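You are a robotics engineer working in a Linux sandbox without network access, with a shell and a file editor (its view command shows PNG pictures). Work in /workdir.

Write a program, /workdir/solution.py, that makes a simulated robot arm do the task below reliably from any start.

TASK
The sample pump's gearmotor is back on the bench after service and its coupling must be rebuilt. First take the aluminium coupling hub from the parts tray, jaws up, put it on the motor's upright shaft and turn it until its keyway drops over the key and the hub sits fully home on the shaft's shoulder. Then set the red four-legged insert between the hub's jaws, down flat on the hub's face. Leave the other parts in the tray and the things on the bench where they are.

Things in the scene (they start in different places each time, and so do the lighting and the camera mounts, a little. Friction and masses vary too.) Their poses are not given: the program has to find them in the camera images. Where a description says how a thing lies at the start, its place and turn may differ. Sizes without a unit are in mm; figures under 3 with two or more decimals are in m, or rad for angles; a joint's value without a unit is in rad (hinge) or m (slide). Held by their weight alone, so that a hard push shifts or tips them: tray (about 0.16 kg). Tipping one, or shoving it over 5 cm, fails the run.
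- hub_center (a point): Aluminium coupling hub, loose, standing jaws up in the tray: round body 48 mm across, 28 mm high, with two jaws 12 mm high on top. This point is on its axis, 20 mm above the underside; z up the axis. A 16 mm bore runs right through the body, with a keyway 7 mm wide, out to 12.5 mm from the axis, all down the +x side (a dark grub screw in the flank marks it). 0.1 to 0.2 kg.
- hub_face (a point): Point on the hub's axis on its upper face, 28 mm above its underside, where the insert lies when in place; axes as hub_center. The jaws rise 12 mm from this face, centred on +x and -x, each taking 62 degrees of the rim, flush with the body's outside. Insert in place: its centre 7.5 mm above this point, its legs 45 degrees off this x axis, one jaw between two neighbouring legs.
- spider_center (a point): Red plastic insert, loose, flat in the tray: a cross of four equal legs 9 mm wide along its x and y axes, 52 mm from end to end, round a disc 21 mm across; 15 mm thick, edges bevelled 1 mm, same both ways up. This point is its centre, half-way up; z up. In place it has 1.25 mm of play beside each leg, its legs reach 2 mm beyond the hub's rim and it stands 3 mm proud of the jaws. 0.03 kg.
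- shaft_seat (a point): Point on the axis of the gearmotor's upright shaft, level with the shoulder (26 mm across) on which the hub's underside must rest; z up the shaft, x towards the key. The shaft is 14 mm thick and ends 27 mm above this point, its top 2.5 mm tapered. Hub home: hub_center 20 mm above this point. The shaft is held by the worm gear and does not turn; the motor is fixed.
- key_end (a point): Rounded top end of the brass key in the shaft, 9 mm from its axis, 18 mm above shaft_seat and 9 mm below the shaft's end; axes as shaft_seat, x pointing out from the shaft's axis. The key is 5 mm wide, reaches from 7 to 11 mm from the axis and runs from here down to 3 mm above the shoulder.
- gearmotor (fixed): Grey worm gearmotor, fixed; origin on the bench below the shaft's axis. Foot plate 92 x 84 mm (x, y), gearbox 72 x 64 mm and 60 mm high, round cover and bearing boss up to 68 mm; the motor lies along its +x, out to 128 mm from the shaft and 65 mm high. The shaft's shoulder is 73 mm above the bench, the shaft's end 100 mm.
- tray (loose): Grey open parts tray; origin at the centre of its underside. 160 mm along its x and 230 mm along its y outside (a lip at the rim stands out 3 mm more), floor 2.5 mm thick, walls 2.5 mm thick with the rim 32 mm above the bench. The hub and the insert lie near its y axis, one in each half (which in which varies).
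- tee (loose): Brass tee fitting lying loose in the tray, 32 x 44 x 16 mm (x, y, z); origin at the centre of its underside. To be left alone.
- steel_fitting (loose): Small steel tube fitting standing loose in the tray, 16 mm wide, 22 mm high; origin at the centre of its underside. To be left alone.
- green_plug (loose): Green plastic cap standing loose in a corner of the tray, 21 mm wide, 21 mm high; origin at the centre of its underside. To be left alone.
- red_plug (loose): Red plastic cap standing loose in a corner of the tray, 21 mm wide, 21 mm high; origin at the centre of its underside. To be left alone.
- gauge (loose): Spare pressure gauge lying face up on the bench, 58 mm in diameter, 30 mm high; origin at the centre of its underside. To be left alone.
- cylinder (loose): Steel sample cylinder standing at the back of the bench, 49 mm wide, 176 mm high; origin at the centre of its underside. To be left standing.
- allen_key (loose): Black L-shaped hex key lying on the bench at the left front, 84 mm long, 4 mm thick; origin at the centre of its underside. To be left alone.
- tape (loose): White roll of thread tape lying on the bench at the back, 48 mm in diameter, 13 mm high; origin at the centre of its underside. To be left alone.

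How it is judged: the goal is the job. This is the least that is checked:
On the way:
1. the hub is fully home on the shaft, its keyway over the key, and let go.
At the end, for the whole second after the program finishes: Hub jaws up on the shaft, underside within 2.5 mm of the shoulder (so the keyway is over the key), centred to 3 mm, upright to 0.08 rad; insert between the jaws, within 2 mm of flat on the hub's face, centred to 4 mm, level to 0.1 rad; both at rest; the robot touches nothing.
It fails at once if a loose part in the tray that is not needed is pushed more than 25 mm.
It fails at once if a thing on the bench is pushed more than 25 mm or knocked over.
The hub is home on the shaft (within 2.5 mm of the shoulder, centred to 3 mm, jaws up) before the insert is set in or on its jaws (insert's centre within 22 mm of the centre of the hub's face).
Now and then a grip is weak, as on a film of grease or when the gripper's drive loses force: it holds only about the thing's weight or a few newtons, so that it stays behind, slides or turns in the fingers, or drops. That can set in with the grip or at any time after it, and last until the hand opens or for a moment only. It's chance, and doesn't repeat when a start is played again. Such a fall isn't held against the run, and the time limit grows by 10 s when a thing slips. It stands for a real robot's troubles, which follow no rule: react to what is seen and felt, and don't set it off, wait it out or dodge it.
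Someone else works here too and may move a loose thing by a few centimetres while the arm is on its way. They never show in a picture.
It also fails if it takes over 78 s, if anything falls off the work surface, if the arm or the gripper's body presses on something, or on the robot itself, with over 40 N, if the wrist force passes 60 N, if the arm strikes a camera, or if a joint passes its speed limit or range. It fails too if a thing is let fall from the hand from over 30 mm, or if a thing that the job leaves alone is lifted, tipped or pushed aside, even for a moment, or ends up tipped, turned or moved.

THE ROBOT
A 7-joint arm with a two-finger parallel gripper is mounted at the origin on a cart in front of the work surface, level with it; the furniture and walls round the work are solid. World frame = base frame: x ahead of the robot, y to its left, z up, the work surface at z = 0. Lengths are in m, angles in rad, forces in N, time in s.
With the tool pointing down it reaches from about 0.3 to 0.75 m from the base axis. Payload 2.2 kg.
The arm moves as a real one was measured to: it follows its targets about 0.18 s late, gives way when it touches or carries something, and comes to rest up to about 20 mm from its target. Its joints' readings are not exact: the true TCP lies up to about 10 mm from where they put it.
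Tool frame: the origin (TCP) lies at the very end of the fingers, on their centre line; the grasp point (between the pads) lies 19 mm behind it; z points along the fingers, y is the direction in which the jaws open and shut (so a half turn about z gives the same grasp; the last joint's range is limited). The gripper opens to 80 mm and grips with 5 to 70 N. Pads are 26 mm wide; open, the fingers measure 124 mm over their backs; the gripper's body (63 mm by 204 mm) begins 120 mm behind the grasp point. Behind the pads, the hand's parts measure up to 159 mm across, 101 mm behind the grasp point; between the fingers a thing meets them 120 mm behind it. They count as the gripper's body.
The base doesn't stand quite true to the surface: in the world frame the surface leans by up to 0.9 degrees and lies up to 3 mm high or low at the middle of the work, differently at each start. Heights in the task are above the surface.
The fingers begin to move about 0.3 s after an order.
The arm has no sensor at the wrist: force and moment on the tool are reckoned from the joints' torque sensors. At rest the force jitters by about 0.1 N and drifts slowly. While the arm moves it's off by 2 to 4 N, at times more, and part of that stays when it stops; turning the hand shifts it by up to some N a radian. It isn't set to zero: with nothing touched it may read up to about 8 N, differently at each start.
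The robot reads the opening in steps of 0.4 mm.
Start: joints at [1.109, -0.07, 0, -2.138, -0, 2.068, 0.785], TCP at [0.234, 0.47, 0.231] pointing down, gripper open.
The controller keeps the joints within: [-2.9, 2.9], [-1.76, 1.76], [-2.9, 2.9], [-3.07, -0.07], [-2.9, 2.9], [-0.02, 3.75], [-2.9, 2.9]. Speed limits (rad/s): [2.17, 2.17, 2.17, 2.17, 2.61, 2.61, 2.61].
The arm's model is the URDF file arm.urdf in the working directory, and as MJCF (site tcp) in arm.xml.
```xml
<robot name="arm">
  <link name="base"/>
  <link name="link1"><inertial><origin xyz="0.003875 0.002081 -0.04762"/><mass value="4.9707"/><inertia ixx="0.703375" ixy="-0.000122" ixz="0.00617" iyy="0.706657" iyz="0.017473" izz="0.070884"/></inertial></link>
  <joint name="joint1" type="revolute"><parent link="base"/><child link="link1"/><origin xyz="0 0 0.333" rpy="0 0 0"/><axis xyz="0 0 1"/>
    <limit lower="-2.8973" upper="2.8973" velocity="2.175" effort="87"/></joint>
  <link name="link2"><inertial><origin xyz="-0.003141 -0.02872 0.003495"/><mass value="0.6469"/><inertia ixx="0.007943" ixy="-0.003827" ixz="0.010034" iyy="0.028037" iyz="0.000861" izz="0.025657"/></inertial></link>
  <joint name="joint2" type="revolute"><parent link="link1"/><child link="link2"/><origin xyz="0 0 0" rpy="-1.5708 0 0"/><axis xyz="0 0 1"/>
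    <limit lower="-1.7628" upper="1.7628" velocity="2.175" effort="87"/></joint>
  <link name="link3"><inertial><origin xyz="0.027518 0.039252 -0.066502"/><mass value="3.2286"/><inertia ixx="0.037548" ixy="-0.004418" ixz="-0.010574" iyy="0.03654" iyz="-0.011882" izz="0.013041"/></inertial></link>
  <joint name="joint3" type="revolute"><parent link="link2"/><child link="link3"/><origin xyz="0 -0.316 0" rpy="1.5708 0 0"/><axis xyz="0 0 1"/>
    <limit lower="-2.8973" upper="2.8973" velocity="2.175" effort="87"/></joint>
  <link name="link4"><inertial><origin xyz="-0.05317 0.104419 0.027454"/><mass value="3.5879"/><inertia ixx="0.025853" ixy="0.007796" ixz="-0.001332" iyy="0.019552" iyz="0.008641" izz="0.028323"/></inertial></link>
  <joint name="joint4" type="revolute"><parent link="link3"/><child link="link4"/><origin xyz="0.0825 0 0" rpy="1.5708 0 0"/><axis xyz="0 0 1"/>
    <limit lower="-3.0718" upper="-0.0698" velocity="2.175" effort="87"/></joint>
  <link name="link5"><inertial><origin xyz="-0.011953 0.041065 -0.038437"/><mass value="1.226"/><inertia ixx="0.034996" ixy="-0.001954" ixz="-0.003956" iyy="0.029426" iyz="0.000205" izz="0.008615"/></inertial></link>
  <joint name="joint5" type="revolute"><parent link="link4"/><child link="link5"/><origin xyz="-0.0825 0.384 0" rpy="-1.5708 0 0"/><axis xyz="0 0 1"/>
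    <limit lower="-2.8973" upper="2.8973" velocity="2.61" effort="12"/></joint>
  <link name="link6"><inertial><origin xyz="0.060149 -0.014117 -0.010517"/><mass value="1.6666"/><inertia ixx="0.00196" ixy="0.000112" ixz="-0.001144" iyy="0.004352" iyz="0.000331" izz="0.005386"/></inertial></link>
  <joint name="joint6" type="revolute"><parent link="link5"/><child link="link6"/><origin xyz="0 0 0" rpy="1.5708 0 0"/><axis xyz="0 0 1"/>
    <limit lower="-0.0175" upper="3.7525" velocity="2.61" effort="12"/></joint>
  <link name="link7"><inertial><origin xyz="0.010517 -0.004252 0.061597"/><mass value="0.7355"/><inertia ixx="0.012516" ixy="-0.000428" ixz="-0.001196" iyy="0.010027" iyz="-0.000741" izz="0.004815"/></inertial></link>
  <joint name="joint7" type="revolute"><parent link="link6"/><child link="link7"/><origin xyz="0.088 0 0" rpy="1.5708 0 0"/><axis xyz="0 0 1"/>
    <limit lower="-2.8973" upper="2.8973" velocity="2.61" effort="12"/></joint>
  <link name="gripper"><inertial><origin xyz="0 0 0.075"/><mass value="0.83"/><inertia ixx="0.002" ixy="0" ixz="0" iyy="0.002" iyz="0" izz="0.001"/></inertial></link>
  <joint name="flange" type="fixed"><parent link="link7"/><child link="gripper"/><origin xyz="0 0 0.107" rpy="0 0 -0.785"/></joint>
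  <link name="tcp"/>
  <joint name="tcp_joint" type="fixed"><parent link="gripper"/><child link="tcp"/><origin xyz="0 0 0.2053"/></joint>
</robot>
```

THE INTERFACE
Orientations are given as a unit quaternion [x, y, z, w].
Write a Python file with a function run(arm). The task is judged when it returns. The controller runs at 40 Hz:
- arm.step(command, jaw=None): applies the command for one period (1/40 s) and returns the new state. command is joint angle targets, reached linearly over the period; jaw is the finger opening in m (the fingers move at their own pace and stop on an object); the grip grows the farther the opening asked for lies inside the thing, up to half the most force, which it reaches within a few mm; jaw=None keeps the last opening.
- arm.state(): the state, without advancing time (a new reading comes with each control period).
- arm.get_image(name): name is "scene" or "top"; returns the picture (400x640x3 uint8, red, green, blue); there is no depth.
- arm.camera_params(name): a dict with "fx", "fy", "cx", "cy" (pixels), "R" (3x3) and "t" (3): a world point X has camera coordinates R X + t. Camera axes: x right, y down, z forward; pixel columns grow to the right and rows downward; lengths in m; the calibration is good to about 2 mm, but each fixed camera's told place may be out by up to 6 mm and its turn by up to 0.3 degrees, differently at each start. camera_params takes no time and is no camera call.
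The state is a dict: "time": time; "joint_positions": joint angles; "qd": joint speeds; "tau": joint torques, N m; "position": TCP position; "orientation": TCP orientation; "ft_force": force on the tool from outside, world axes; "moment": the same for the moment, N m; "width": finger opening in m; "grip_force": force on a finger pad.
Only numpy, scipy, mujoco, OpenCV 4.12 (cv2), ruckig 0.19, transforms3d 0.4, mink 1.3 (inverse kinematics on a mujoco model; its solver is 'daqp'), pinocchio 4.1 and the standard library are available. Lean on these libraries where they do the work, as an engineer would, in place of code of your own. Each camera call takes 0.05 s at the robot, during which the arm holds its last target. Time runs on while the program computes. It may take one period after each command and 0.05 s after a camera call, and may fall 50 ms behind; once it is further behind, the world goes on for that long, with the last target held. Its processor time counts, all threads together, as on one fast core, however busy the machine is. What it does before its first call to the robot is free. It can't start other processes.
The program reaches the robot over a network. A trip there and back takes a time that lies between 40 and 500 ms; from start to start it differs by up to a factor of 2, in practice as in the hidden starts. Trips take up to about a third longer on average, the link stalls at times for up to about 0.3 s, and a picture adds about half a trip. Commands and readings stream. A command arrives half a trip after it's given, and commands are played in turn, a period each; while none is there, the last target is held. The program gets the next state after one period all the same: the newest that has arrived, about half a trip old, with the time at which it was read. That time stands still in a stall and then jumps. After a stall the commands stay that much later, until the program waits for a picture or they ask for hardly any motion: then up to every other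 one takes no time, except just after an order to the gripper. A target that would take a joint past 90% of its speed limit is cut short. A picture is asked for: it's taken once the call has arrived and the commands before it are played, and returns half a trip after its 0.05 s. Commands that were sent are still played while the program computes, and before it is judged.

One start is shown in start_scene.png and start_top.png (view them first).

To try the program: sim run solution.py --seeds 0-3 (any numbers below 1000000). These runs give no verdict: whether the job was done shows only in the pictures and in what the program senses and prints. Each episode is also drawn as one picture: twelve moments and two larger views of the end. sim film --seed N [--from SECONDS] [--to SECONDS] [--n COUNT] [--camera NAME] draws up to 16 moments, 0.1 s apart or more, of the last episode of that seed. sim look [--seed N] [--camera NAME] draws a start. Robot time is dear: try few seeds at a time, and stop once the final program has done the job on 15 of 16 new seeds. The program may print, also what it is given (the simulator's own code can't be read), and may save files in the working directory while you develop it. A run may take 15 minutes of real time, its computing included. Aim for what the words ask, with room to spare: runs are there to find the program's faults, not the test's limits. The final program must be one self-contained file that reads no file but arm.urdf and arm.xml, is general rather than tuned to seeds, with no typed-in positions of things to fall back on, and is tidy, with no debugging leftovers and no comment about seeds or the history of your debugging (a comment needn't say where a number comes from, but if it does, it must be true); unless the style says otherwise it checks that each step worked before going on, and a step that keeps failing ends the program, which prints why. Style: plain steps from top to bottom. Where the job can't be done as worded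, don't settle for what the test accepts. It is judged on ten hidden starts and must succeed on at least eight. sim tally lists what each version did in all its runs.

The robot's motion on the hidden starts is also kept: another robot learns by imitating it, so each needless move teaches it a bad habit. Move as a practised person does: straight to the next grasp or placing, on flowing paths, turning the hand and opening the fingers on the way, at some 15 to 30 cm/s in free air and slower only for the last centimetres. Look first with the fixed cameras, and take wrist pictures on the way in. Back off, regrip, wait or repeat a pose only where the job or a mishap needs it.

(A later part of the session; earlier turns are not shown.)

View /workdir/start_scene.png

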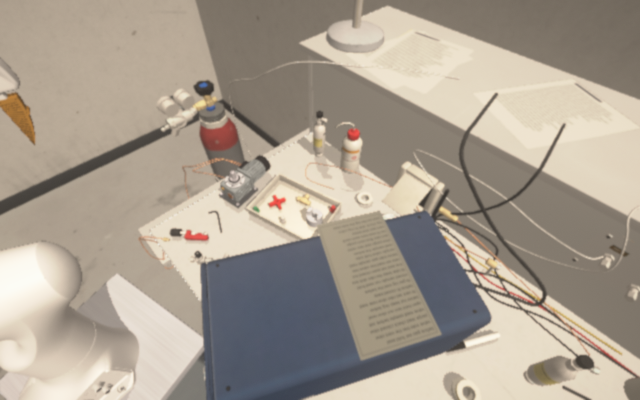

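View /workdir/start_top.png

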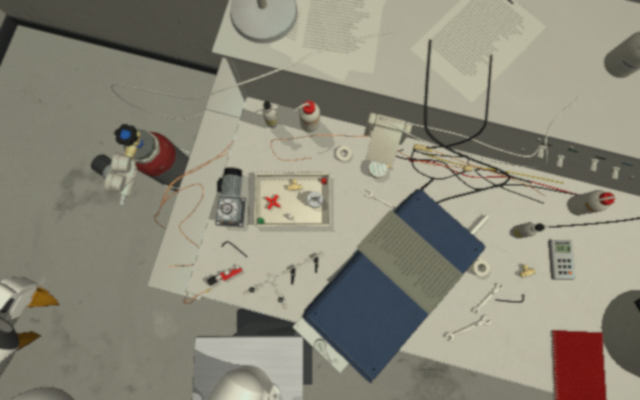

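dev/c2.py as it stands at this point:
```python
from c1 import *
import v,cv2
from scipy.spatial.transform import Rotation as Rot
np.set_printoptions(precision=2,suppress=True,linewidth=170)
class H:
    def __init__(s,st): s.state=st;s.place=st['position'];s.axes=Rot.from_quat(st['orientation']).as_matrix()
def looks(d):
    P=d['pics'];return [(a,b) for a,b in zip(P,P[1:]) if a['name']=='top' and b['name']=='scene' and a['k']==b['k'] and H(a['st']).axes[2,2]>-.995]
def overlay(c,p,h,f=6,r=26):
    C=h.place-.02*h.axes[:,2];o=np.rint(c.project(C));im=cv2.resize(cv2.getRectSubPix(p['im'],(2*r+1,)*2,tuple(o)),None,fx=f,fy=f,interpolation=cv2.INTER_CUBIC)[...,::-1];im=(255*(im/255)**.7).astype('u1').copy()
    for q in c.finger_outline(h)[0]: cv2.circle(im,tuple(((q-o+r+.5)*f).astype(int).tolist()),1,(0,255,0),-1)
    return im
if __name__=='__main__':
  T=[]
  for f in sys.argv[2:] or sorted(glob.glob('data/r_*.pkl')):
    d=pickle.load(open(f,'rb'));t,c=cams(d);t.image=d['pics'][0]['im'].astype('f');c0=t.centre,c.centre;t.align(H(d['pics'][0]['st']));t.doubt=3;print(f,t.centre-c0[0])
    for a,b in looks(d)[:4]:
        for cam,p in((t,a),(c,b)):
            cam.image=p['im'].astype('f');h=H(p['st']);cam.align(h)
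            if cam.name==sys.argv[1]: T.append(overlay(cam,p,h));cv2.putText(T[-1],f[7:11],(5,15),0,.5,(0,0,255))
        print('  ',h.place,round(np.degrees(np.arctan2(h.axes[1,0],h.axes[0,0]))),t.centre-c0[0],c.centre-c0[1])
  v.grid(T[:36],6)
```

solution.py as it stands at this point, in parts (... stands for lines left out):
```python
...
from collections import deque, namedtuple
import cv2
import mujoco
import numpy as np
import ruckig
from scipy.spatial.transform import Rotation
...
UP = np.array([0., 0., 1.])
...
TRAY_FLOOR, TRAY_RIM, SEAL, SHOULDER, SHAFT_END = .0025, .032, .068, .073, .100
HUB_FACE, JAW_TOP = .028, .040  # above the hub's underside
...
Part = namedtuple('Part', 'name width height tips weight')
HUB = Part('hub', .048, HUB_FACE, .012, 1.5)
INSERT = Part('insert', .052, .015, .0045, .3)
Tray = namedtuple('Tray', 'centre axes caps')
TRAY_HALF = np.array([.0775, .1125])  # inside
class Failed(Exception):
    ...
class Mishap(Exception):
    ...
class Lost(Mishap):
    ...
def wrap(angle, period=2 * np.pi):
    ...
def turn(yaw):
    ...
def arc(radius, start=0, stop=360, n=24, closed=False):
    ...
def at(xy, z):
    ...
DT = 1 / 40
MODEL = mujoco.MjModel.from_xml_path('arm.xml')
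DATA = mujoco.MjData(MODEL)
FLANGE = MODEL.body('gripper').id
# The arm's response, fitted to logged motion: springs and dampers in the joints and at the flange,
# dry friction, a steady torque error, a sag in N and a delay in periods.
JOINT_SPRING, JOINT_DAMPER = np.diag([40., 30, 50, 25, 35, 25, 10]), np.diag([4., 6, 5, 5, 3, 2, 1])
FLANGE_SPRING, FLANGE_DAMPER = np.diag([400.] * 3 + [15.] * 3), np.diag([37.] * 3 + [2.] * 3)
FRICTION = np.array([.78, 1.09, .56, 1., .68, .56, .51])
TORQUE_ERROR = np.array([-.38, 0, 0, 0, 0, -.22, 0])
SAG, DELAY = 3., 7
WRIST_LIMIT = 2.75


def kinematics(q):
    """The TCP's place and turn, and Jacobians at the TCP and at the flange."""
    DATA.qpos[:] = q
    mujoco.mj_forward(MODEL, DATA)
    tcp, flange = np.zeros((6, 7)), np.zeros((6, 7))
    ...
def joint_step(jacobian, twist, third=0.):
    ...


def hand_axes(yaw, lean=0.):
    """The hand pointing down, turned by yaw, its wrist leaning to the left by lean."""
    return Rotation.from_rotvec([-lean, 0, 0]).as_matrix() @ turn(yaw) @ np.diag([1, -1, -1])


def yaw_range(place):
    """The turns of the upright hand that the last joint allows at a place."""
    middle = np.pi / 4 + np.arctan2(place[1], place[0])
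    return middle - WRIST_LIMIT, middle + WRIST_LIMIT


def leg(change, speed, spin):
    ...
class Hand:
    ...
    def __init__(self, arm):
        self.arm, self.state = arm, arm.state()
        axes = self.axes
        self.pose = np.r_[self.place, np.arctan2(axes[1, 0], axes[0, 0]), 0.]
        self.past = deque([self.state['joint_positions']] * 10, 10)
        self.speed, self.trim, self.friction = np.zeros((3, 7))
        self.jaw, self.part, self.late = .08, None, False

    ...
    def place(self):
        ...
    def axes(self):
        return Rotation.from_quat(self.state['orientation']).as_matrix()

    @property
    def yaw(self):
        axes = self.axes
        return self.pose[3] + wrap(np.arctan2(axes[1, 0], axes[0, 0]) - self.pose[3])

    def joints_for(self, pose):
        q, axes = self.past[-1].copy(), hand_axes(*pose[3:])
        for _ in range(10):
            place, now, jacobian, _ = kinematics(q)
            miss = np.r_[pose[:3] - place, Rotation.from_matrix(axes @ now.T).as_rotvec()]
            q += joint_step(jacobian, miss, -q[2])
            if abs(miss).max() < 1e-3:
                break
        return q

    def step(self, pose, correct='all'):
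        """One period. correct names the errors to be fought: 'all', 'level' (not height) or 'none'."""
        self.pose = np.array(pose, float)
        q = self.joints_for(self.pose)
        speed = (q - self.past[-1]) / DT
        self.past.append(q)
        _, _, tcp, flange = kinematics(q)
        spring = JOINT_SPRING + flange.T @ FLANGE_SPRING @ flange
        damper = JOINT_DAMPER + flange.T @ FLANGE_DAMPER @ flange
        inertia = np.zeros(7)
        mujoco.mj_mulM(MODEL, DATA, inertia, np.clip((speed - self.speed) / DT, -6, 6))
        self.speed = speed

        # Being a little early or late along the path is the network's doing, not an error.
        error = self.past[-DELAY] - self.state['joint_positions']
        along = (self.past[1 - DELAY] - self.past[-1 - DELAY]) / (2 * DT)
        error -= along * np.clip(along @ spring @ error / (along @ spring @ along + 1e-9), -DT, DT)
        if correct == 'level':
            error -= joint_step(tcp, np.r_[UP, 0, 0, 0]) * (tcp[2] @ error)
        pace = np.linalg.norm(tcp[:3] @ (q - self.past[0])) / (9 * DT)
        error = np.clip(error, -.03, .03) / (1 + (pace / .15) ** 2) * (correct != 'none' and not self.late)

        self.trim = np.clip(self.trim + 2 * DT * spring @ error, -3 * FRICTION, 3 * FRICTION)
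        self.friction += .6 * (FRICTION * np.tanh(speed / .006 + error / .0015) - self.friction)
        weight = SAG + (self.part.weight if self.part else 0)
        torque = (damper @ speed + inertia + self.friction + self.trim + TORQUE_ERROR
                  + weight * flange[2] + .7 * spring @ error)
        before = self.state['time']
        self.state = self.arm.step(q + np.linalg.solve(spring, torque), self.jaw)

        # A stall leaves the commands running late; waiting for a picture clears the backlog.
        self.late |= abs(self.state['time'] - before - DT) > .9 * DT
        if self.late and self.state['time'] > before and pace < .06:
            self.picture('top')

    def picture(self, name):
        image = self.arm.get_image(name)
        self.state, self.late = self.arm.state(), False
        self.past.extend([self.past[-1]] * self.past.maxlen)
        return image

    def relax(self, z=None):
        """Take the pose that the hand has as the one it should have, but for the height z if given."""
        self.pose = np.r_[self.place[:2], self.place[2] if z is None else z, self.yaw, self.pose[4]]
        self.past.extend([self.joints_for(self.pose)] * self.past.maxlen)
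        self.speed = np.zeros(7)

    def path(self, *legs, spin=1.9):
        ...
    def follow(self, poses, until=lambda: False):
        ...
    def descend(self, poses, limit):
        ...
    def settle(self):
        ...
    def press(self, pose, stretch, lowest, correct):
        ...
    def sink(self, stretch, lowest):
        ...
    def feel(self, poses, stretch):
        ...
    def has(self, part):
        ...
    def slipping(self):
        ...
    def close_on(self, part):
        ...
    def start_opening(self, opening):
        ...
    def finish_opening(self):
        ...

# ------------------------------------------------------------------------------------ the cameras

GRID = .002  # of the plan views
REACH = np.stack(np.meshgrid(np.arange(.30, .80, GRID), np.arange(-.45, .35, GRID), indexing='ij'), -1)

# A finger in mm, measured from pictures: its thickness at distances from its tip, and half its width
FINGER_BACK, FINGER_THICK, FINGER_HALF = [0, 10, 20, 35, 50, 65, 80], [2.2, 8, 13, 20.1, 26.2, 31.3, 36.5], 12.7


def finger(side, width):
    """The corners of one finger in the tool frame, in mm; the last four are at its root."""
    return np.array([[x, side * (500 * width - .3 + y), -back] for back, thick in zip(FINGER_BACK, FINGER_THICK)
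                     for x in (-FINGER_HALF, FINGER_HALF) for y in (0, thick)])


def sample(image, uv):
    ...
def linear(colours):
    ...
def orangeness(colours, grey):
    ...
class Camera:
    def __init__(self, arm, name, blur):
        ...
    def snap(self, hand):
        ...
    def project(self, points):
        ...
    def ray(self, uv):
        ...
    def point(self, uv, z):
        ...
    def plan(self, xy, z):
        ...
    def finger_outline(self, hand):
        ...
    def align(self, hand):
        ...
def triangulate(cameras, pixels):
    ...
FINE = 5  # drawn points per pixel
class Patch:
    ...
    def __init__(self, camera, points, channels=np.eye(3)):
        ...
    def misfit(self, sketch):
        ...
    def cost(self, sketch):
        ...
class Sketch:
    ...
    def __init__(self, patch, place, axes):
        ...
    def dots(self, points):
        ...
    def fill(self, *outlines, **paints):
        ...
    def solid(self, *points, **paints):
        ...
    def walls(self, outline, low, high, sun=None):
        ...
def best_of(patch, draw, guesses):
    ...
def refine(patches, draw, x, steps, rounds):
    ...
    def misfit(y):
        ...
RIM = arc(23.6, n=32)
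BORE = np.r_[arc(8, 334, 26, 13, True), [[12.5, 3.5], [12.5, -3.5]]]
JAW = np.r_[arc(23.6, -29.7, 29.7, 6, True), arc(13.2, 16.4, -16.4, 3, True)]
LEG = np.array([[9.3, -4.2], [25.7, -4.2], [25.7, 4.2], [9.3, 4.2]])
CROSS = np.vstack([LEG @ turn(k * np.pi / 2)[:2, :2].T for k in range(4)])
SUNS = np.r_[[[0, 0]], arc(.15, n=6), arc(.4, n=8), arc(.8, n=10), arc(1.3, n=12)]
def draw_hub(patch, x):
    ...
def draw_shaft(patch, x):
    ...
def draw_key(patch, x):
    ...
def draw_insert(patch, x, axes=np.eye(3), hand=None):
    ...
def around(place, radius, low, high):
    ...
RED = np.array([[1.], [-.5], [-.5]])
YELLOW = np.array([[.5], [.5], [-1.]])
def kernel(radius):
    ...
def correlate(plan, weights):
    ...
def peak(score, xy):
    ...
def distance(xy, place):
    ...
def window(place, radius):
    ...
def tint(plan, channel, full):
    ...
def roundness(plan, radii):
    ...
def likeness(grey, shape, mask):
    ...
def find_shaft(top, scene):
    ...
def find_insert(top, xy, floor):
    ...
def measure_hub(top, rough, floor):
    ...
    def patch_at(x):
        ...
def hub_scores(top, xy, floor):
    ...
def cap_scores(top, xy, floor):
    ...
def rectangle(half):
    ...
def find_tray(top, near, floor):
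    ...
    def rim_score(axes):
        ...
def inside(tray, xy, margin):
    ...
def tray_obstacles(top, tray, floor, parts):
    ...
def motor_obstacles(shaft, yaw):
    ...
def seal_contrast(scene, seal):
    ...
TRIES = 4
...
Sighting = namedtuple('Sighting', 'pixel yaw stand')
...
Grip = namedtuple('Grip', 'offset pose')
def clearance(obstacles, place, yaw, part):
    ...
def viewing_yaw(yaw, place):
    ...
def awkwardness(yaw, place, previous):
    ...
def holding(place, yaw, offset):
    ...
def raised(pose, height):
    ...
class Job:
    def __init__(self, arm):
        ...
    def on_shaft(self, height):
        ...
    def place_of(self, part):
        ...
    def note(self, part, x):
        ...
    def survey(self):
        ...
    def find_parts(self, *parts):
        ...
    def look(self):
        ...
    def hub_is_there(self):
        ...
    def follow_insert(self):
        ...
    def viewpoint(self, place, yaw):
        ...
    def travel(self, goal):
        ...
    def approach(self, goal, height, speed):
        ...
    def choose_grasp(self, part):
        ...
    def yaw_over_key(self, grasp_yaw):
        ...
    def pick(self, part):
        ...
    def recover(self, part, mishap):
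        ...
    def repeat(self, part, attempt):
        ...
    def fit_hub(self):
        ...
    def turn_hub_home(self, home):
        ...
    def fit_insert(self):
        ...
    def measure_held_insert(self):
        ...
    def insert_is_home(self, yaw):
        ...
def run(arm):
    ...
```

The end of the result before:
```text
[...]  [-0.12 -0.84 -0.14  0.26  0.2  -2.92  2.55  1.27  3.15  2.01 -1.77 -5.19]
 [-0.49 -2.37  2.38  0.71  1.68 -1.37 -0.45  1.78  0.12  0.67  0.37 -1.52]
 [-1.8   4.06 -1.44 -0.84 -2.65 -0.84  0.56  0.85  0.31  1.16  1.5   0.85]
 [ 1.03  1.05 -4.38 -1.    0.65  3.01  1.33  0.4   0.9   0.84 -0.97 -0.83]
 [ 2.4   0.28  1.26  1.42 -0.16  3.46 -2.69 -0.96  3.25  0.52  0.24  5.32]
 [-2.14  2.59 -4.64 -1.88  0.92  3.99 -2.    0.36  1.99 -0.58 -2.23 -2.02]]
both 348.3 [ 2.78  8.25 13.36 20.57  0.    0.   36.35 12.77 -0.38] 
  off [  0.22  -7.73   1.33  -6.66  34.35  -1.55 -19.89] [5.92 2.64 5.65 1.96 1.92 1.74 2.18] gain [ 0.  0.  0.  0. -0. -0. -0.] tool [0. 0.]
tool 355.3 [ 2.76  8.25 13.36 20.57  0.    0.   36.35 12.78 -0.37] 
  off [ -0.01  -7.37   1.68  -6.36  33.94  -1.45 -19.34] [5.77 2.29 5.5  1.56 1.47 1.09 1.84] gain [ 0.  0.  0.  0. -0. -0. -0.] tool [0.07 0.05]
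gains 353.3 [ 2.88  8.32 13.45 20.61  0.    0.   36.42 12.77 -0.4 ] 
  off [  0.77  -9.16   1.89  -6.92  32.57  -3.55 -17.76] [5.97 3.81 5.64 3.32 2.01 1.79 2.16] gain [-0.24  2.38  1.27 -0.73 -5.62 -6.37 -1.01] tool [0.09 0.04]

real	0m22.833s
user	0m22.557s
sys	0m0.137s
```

```bash
cd /workdir; python - <<'E'
s=open('solution.py').read()
def rep(a,b):
    global s
    assert s.count(a)==1,(s.count(a),a); s=s.replace(a,b)
def between(a,b,new):
    global s
    i=s.index(a); j=s.index(b,i) if b else len(s); s=s[:i]+new+s[j:]
rep("WRIST_LIMIT = 2.75\n","""
# What must be added to the joints' readings, fitted to pictures of the fingers
READING_ERROR = np.array([0, -.0072, .0015, -.0063, .034, -.0014, -.0195])
WRIST_LIMIT = 2.75
""")
between("        self.arm, self.state = arm, arm.state()","    def joints_for",'''        self.arm = arm
        self.read(arm.state())
        self.pose = np.r_[self.place, np.arctan2(self.axes[1, 0], self.axes[0, 0]), 0.]
        self.past = deque([self.joints_for(self.pose, self.joints)] * 10, 10)
        self.speed, self.trim, self.friction = np.zeros((3, 7))
        self.jaw, self.part, self.late = .08, None, False

    def read(self, state):
        self.state, self.joints = state, state['joint_positions'] + READING_ERROR
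        self.place, self.axes, _, _ = kinematics(self.joints)

    @property
    def yaw(self):
        return self.pose[3] + wrap(np.arctan2(self.axes[1, 0], self.axes[0, 0]) - self.pose[3])

''')
between("    def joints_for","    def step(","")
rep("def yaw_range(place):",'''def joints_for(pose, q):
    """The joint angles near q for a pose (x, y, z, yaw, lean)."""
    axes = hand_axes(*pose[3:])
    for _ in range(10):
        place, now, jacobian, _ = kinematics(q)
        miss = np.r_[pose[:3] - place, Rotation.from_matrix(axes @ now.T).as_rotvec()]
        q = q + joint_step(jacobian, miss, -q[2])
        if abs(miss).max() < 1e-3:
            break
    return q


def yaw_range(place):''')
s=s.replace("self.joints_for(self.pose, self.joints)","joints_for(self.pose, self.joints)").replace("self.joints_for(self.pose)","joints_for(self.pose, self.past[-1])")
rep("self.past[-DELAY] - self.state['joint_positions']","self.past[-DELAY] - self.joints")
rep("self.state = self.arm.step(q + np.linalg.solve(spring, torque), self.jaw)","self.read(self.arm.step(q - READING_ERROR + np.linalg.solve(spring, torque), self.jaw))")
rep("        self.state, self.late = self.arm.state(), False\n","        self.read(self.arm.state())\n        self.late = False\n")
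rep("[2.2, 8, 13, 20.1, 26.2, 31.3, 36.5]","[2.7, 8.2, 13.3, 20.5, 26.3, 31.5, 36.4]")
rep("(500 * width - .3 + y)","(500 * width - .4 + y)")
open('solution.py','w').write(s)
E
cd dev; sed -i "s/s.place=st\['position'\];s.axes=.*/s.place,s.axes=S.kinematics(st['joint_positions']+S.READING_ERROR)[:2]/; s/print('  ',h.place,round/print('  ',1e3*S.triangulate((t,c),px),h.place,round/; s/c0=t.centre,c.centre;/c0=t.centre,c.centre;c.image=d['pics'][1]['im'].astype('f') if d['pics'][1]['name']=='scene' else d['pics'][2]['im'].astype('f');px=S.find_shaft(t,c)[0];/" c2.py; python c2.py scene
```

View /tmp/a.png

```text
data/r_0062_0.pkl [-1.47 -1.85]
   [597.73  50.66  67.96] [ 0.59 -0.21  0.08] 65 [-0.79 -1.81] [-2.29 -0.07]
   [594.44  48.3   69.97] [0.6  0.04 0.14] -84 [-1.33 -2.85] [-2.27 -0.48]
   [596.78  50.49  70.05] [ 0.53 -0.1   0.07] -81 [-0.77 -1.91] [-1.91  0.17]
   [597.98  49.39  65.2 ] [0.6  0.05 0.14] 67 [-1.39 -1.89] [-2.83 -0.78]
data/r_0e09_0.pkl [0.89 0.8 ]
   [637.42  -0.22  68.11] [ 0.49 -0.06  0.07] 40 [ 0.43 -0.27] [-0.66 -1.83]
   [633.96  -5.33  73.99] [0.65 0.   0.12] 99 [-0.92 -0.99] [-1.1  -1.85]
   [638.08  -0.19  67.89] [ 0.55 -0.1   0.05] 40 [0.24 0.08] [-0.55 -1.79]
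   [637.72  -0.09  66.3 ] [ 0.55 -0.09  0.07] 40 [ 0.32 -0.26] [-0.69 -2.16]
data/r_691e_0.pkl [1.66 0.27]
   [572.05  45.13  59.48] [ 0.52 -0.1   0.07] 62 [ 2.34 -0.27] [-0.62 -0.27]
   [568.51  40.06  66.22] [0.57 0.04 0.14] 99 [ 0.85 -0.74] [-0.47 -0.15]
   [571.51  43.13  61.31] [ 0.53 -0.22  0.07] 99 [ 1.59 -0.11] [-0.62 -0.27]
   [572.11  44.11  59.  ] [ 0.53 -0.22  0.07] 99 [1.7  0.02] [-0.53 -0.57]
data/r_dc74_0.pkl [-2.86  1.63]
   [581.6   57.58  66.92] [ 0.53 -0.07  0.07] 100 [-2.57  1.13] [ 0.36 -0.72]
   [579.52  56.65  63.84] [0.58 0.05 0.14] 90 [-3.18  0.4 ] [ 0.48 -1.99]
   [582.23  57.56  65.77] [ 0.52 -0.21  0.07] 101 [-2.69  1.33] [ 0.19 -0.86]
   [582.39  57.32  67.34] [0.58 0.05 0.14] 55 [-2.75  1.56] [ 0.33 -0.54]
data/r_f69d_0.pkl [ 0.52 -1.01]
   [617.74  52.63  66.82] [ 0.57 -0.24  0.07] -93 [-0.13  0.47] [-0.2  -0.87]
   [615.87  49.35  71.8 ] [0.62 0.05 0.14] 41 [-0.93  0.31] [-0.31 -0.48]
   [617.41  52.62  67.33] [ 0.55 -0.12  0.07] 98 [-0.04  0.34] [-0.19 -0.8 ]
   [615.84  51.48  70.71] [0.62 0.05 0.15] 75 [-0.03 -0.11] [-0.22 -0.4 ]
data/r_f71b_0.pkl [-0.85 -2.62]
   [611.44  32.47  76.02] [ 0.54 -0.23  0.08] 70 [-0.1  -1.51] [0.03 0.33]
   [611.91  33.02  70.59] [0.61 0.02 0.15] -137 [-0.29 -1.64] [-0.17 -0.78]
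   [611.98  32.62  72.96] [ 0.55 -0.12  0.07] 71 [-0.22 -1.55] [-0.25 -0.24]
   [611.19  32.91  70.15] [0.61 0.03 0.15] 63 [-0.29 -1.97] [-0.18 -1.02]
data/r_fbf0_0.pkl [-0.32  0.4 ]
   [616.16  29.76  70.31] [ 0.57 -0.08  0.07] 99 [-0.45  1.47] [-1.31  0.19]
   [616.99  30.79  68.14] [0.62 0.02 0.14] 72 [-0.04  1.41] [-1.55  0.07]
   [618.86  31.54  67.91] [ 0.55 -0.21  0.08] 41 [-0.23  2.46] [-1.14  0.35]
   [617.09  30.23  70.39] [0.62 0.03 0.14] 85 [-0.24  1.74] [-1.4   0.47]
```

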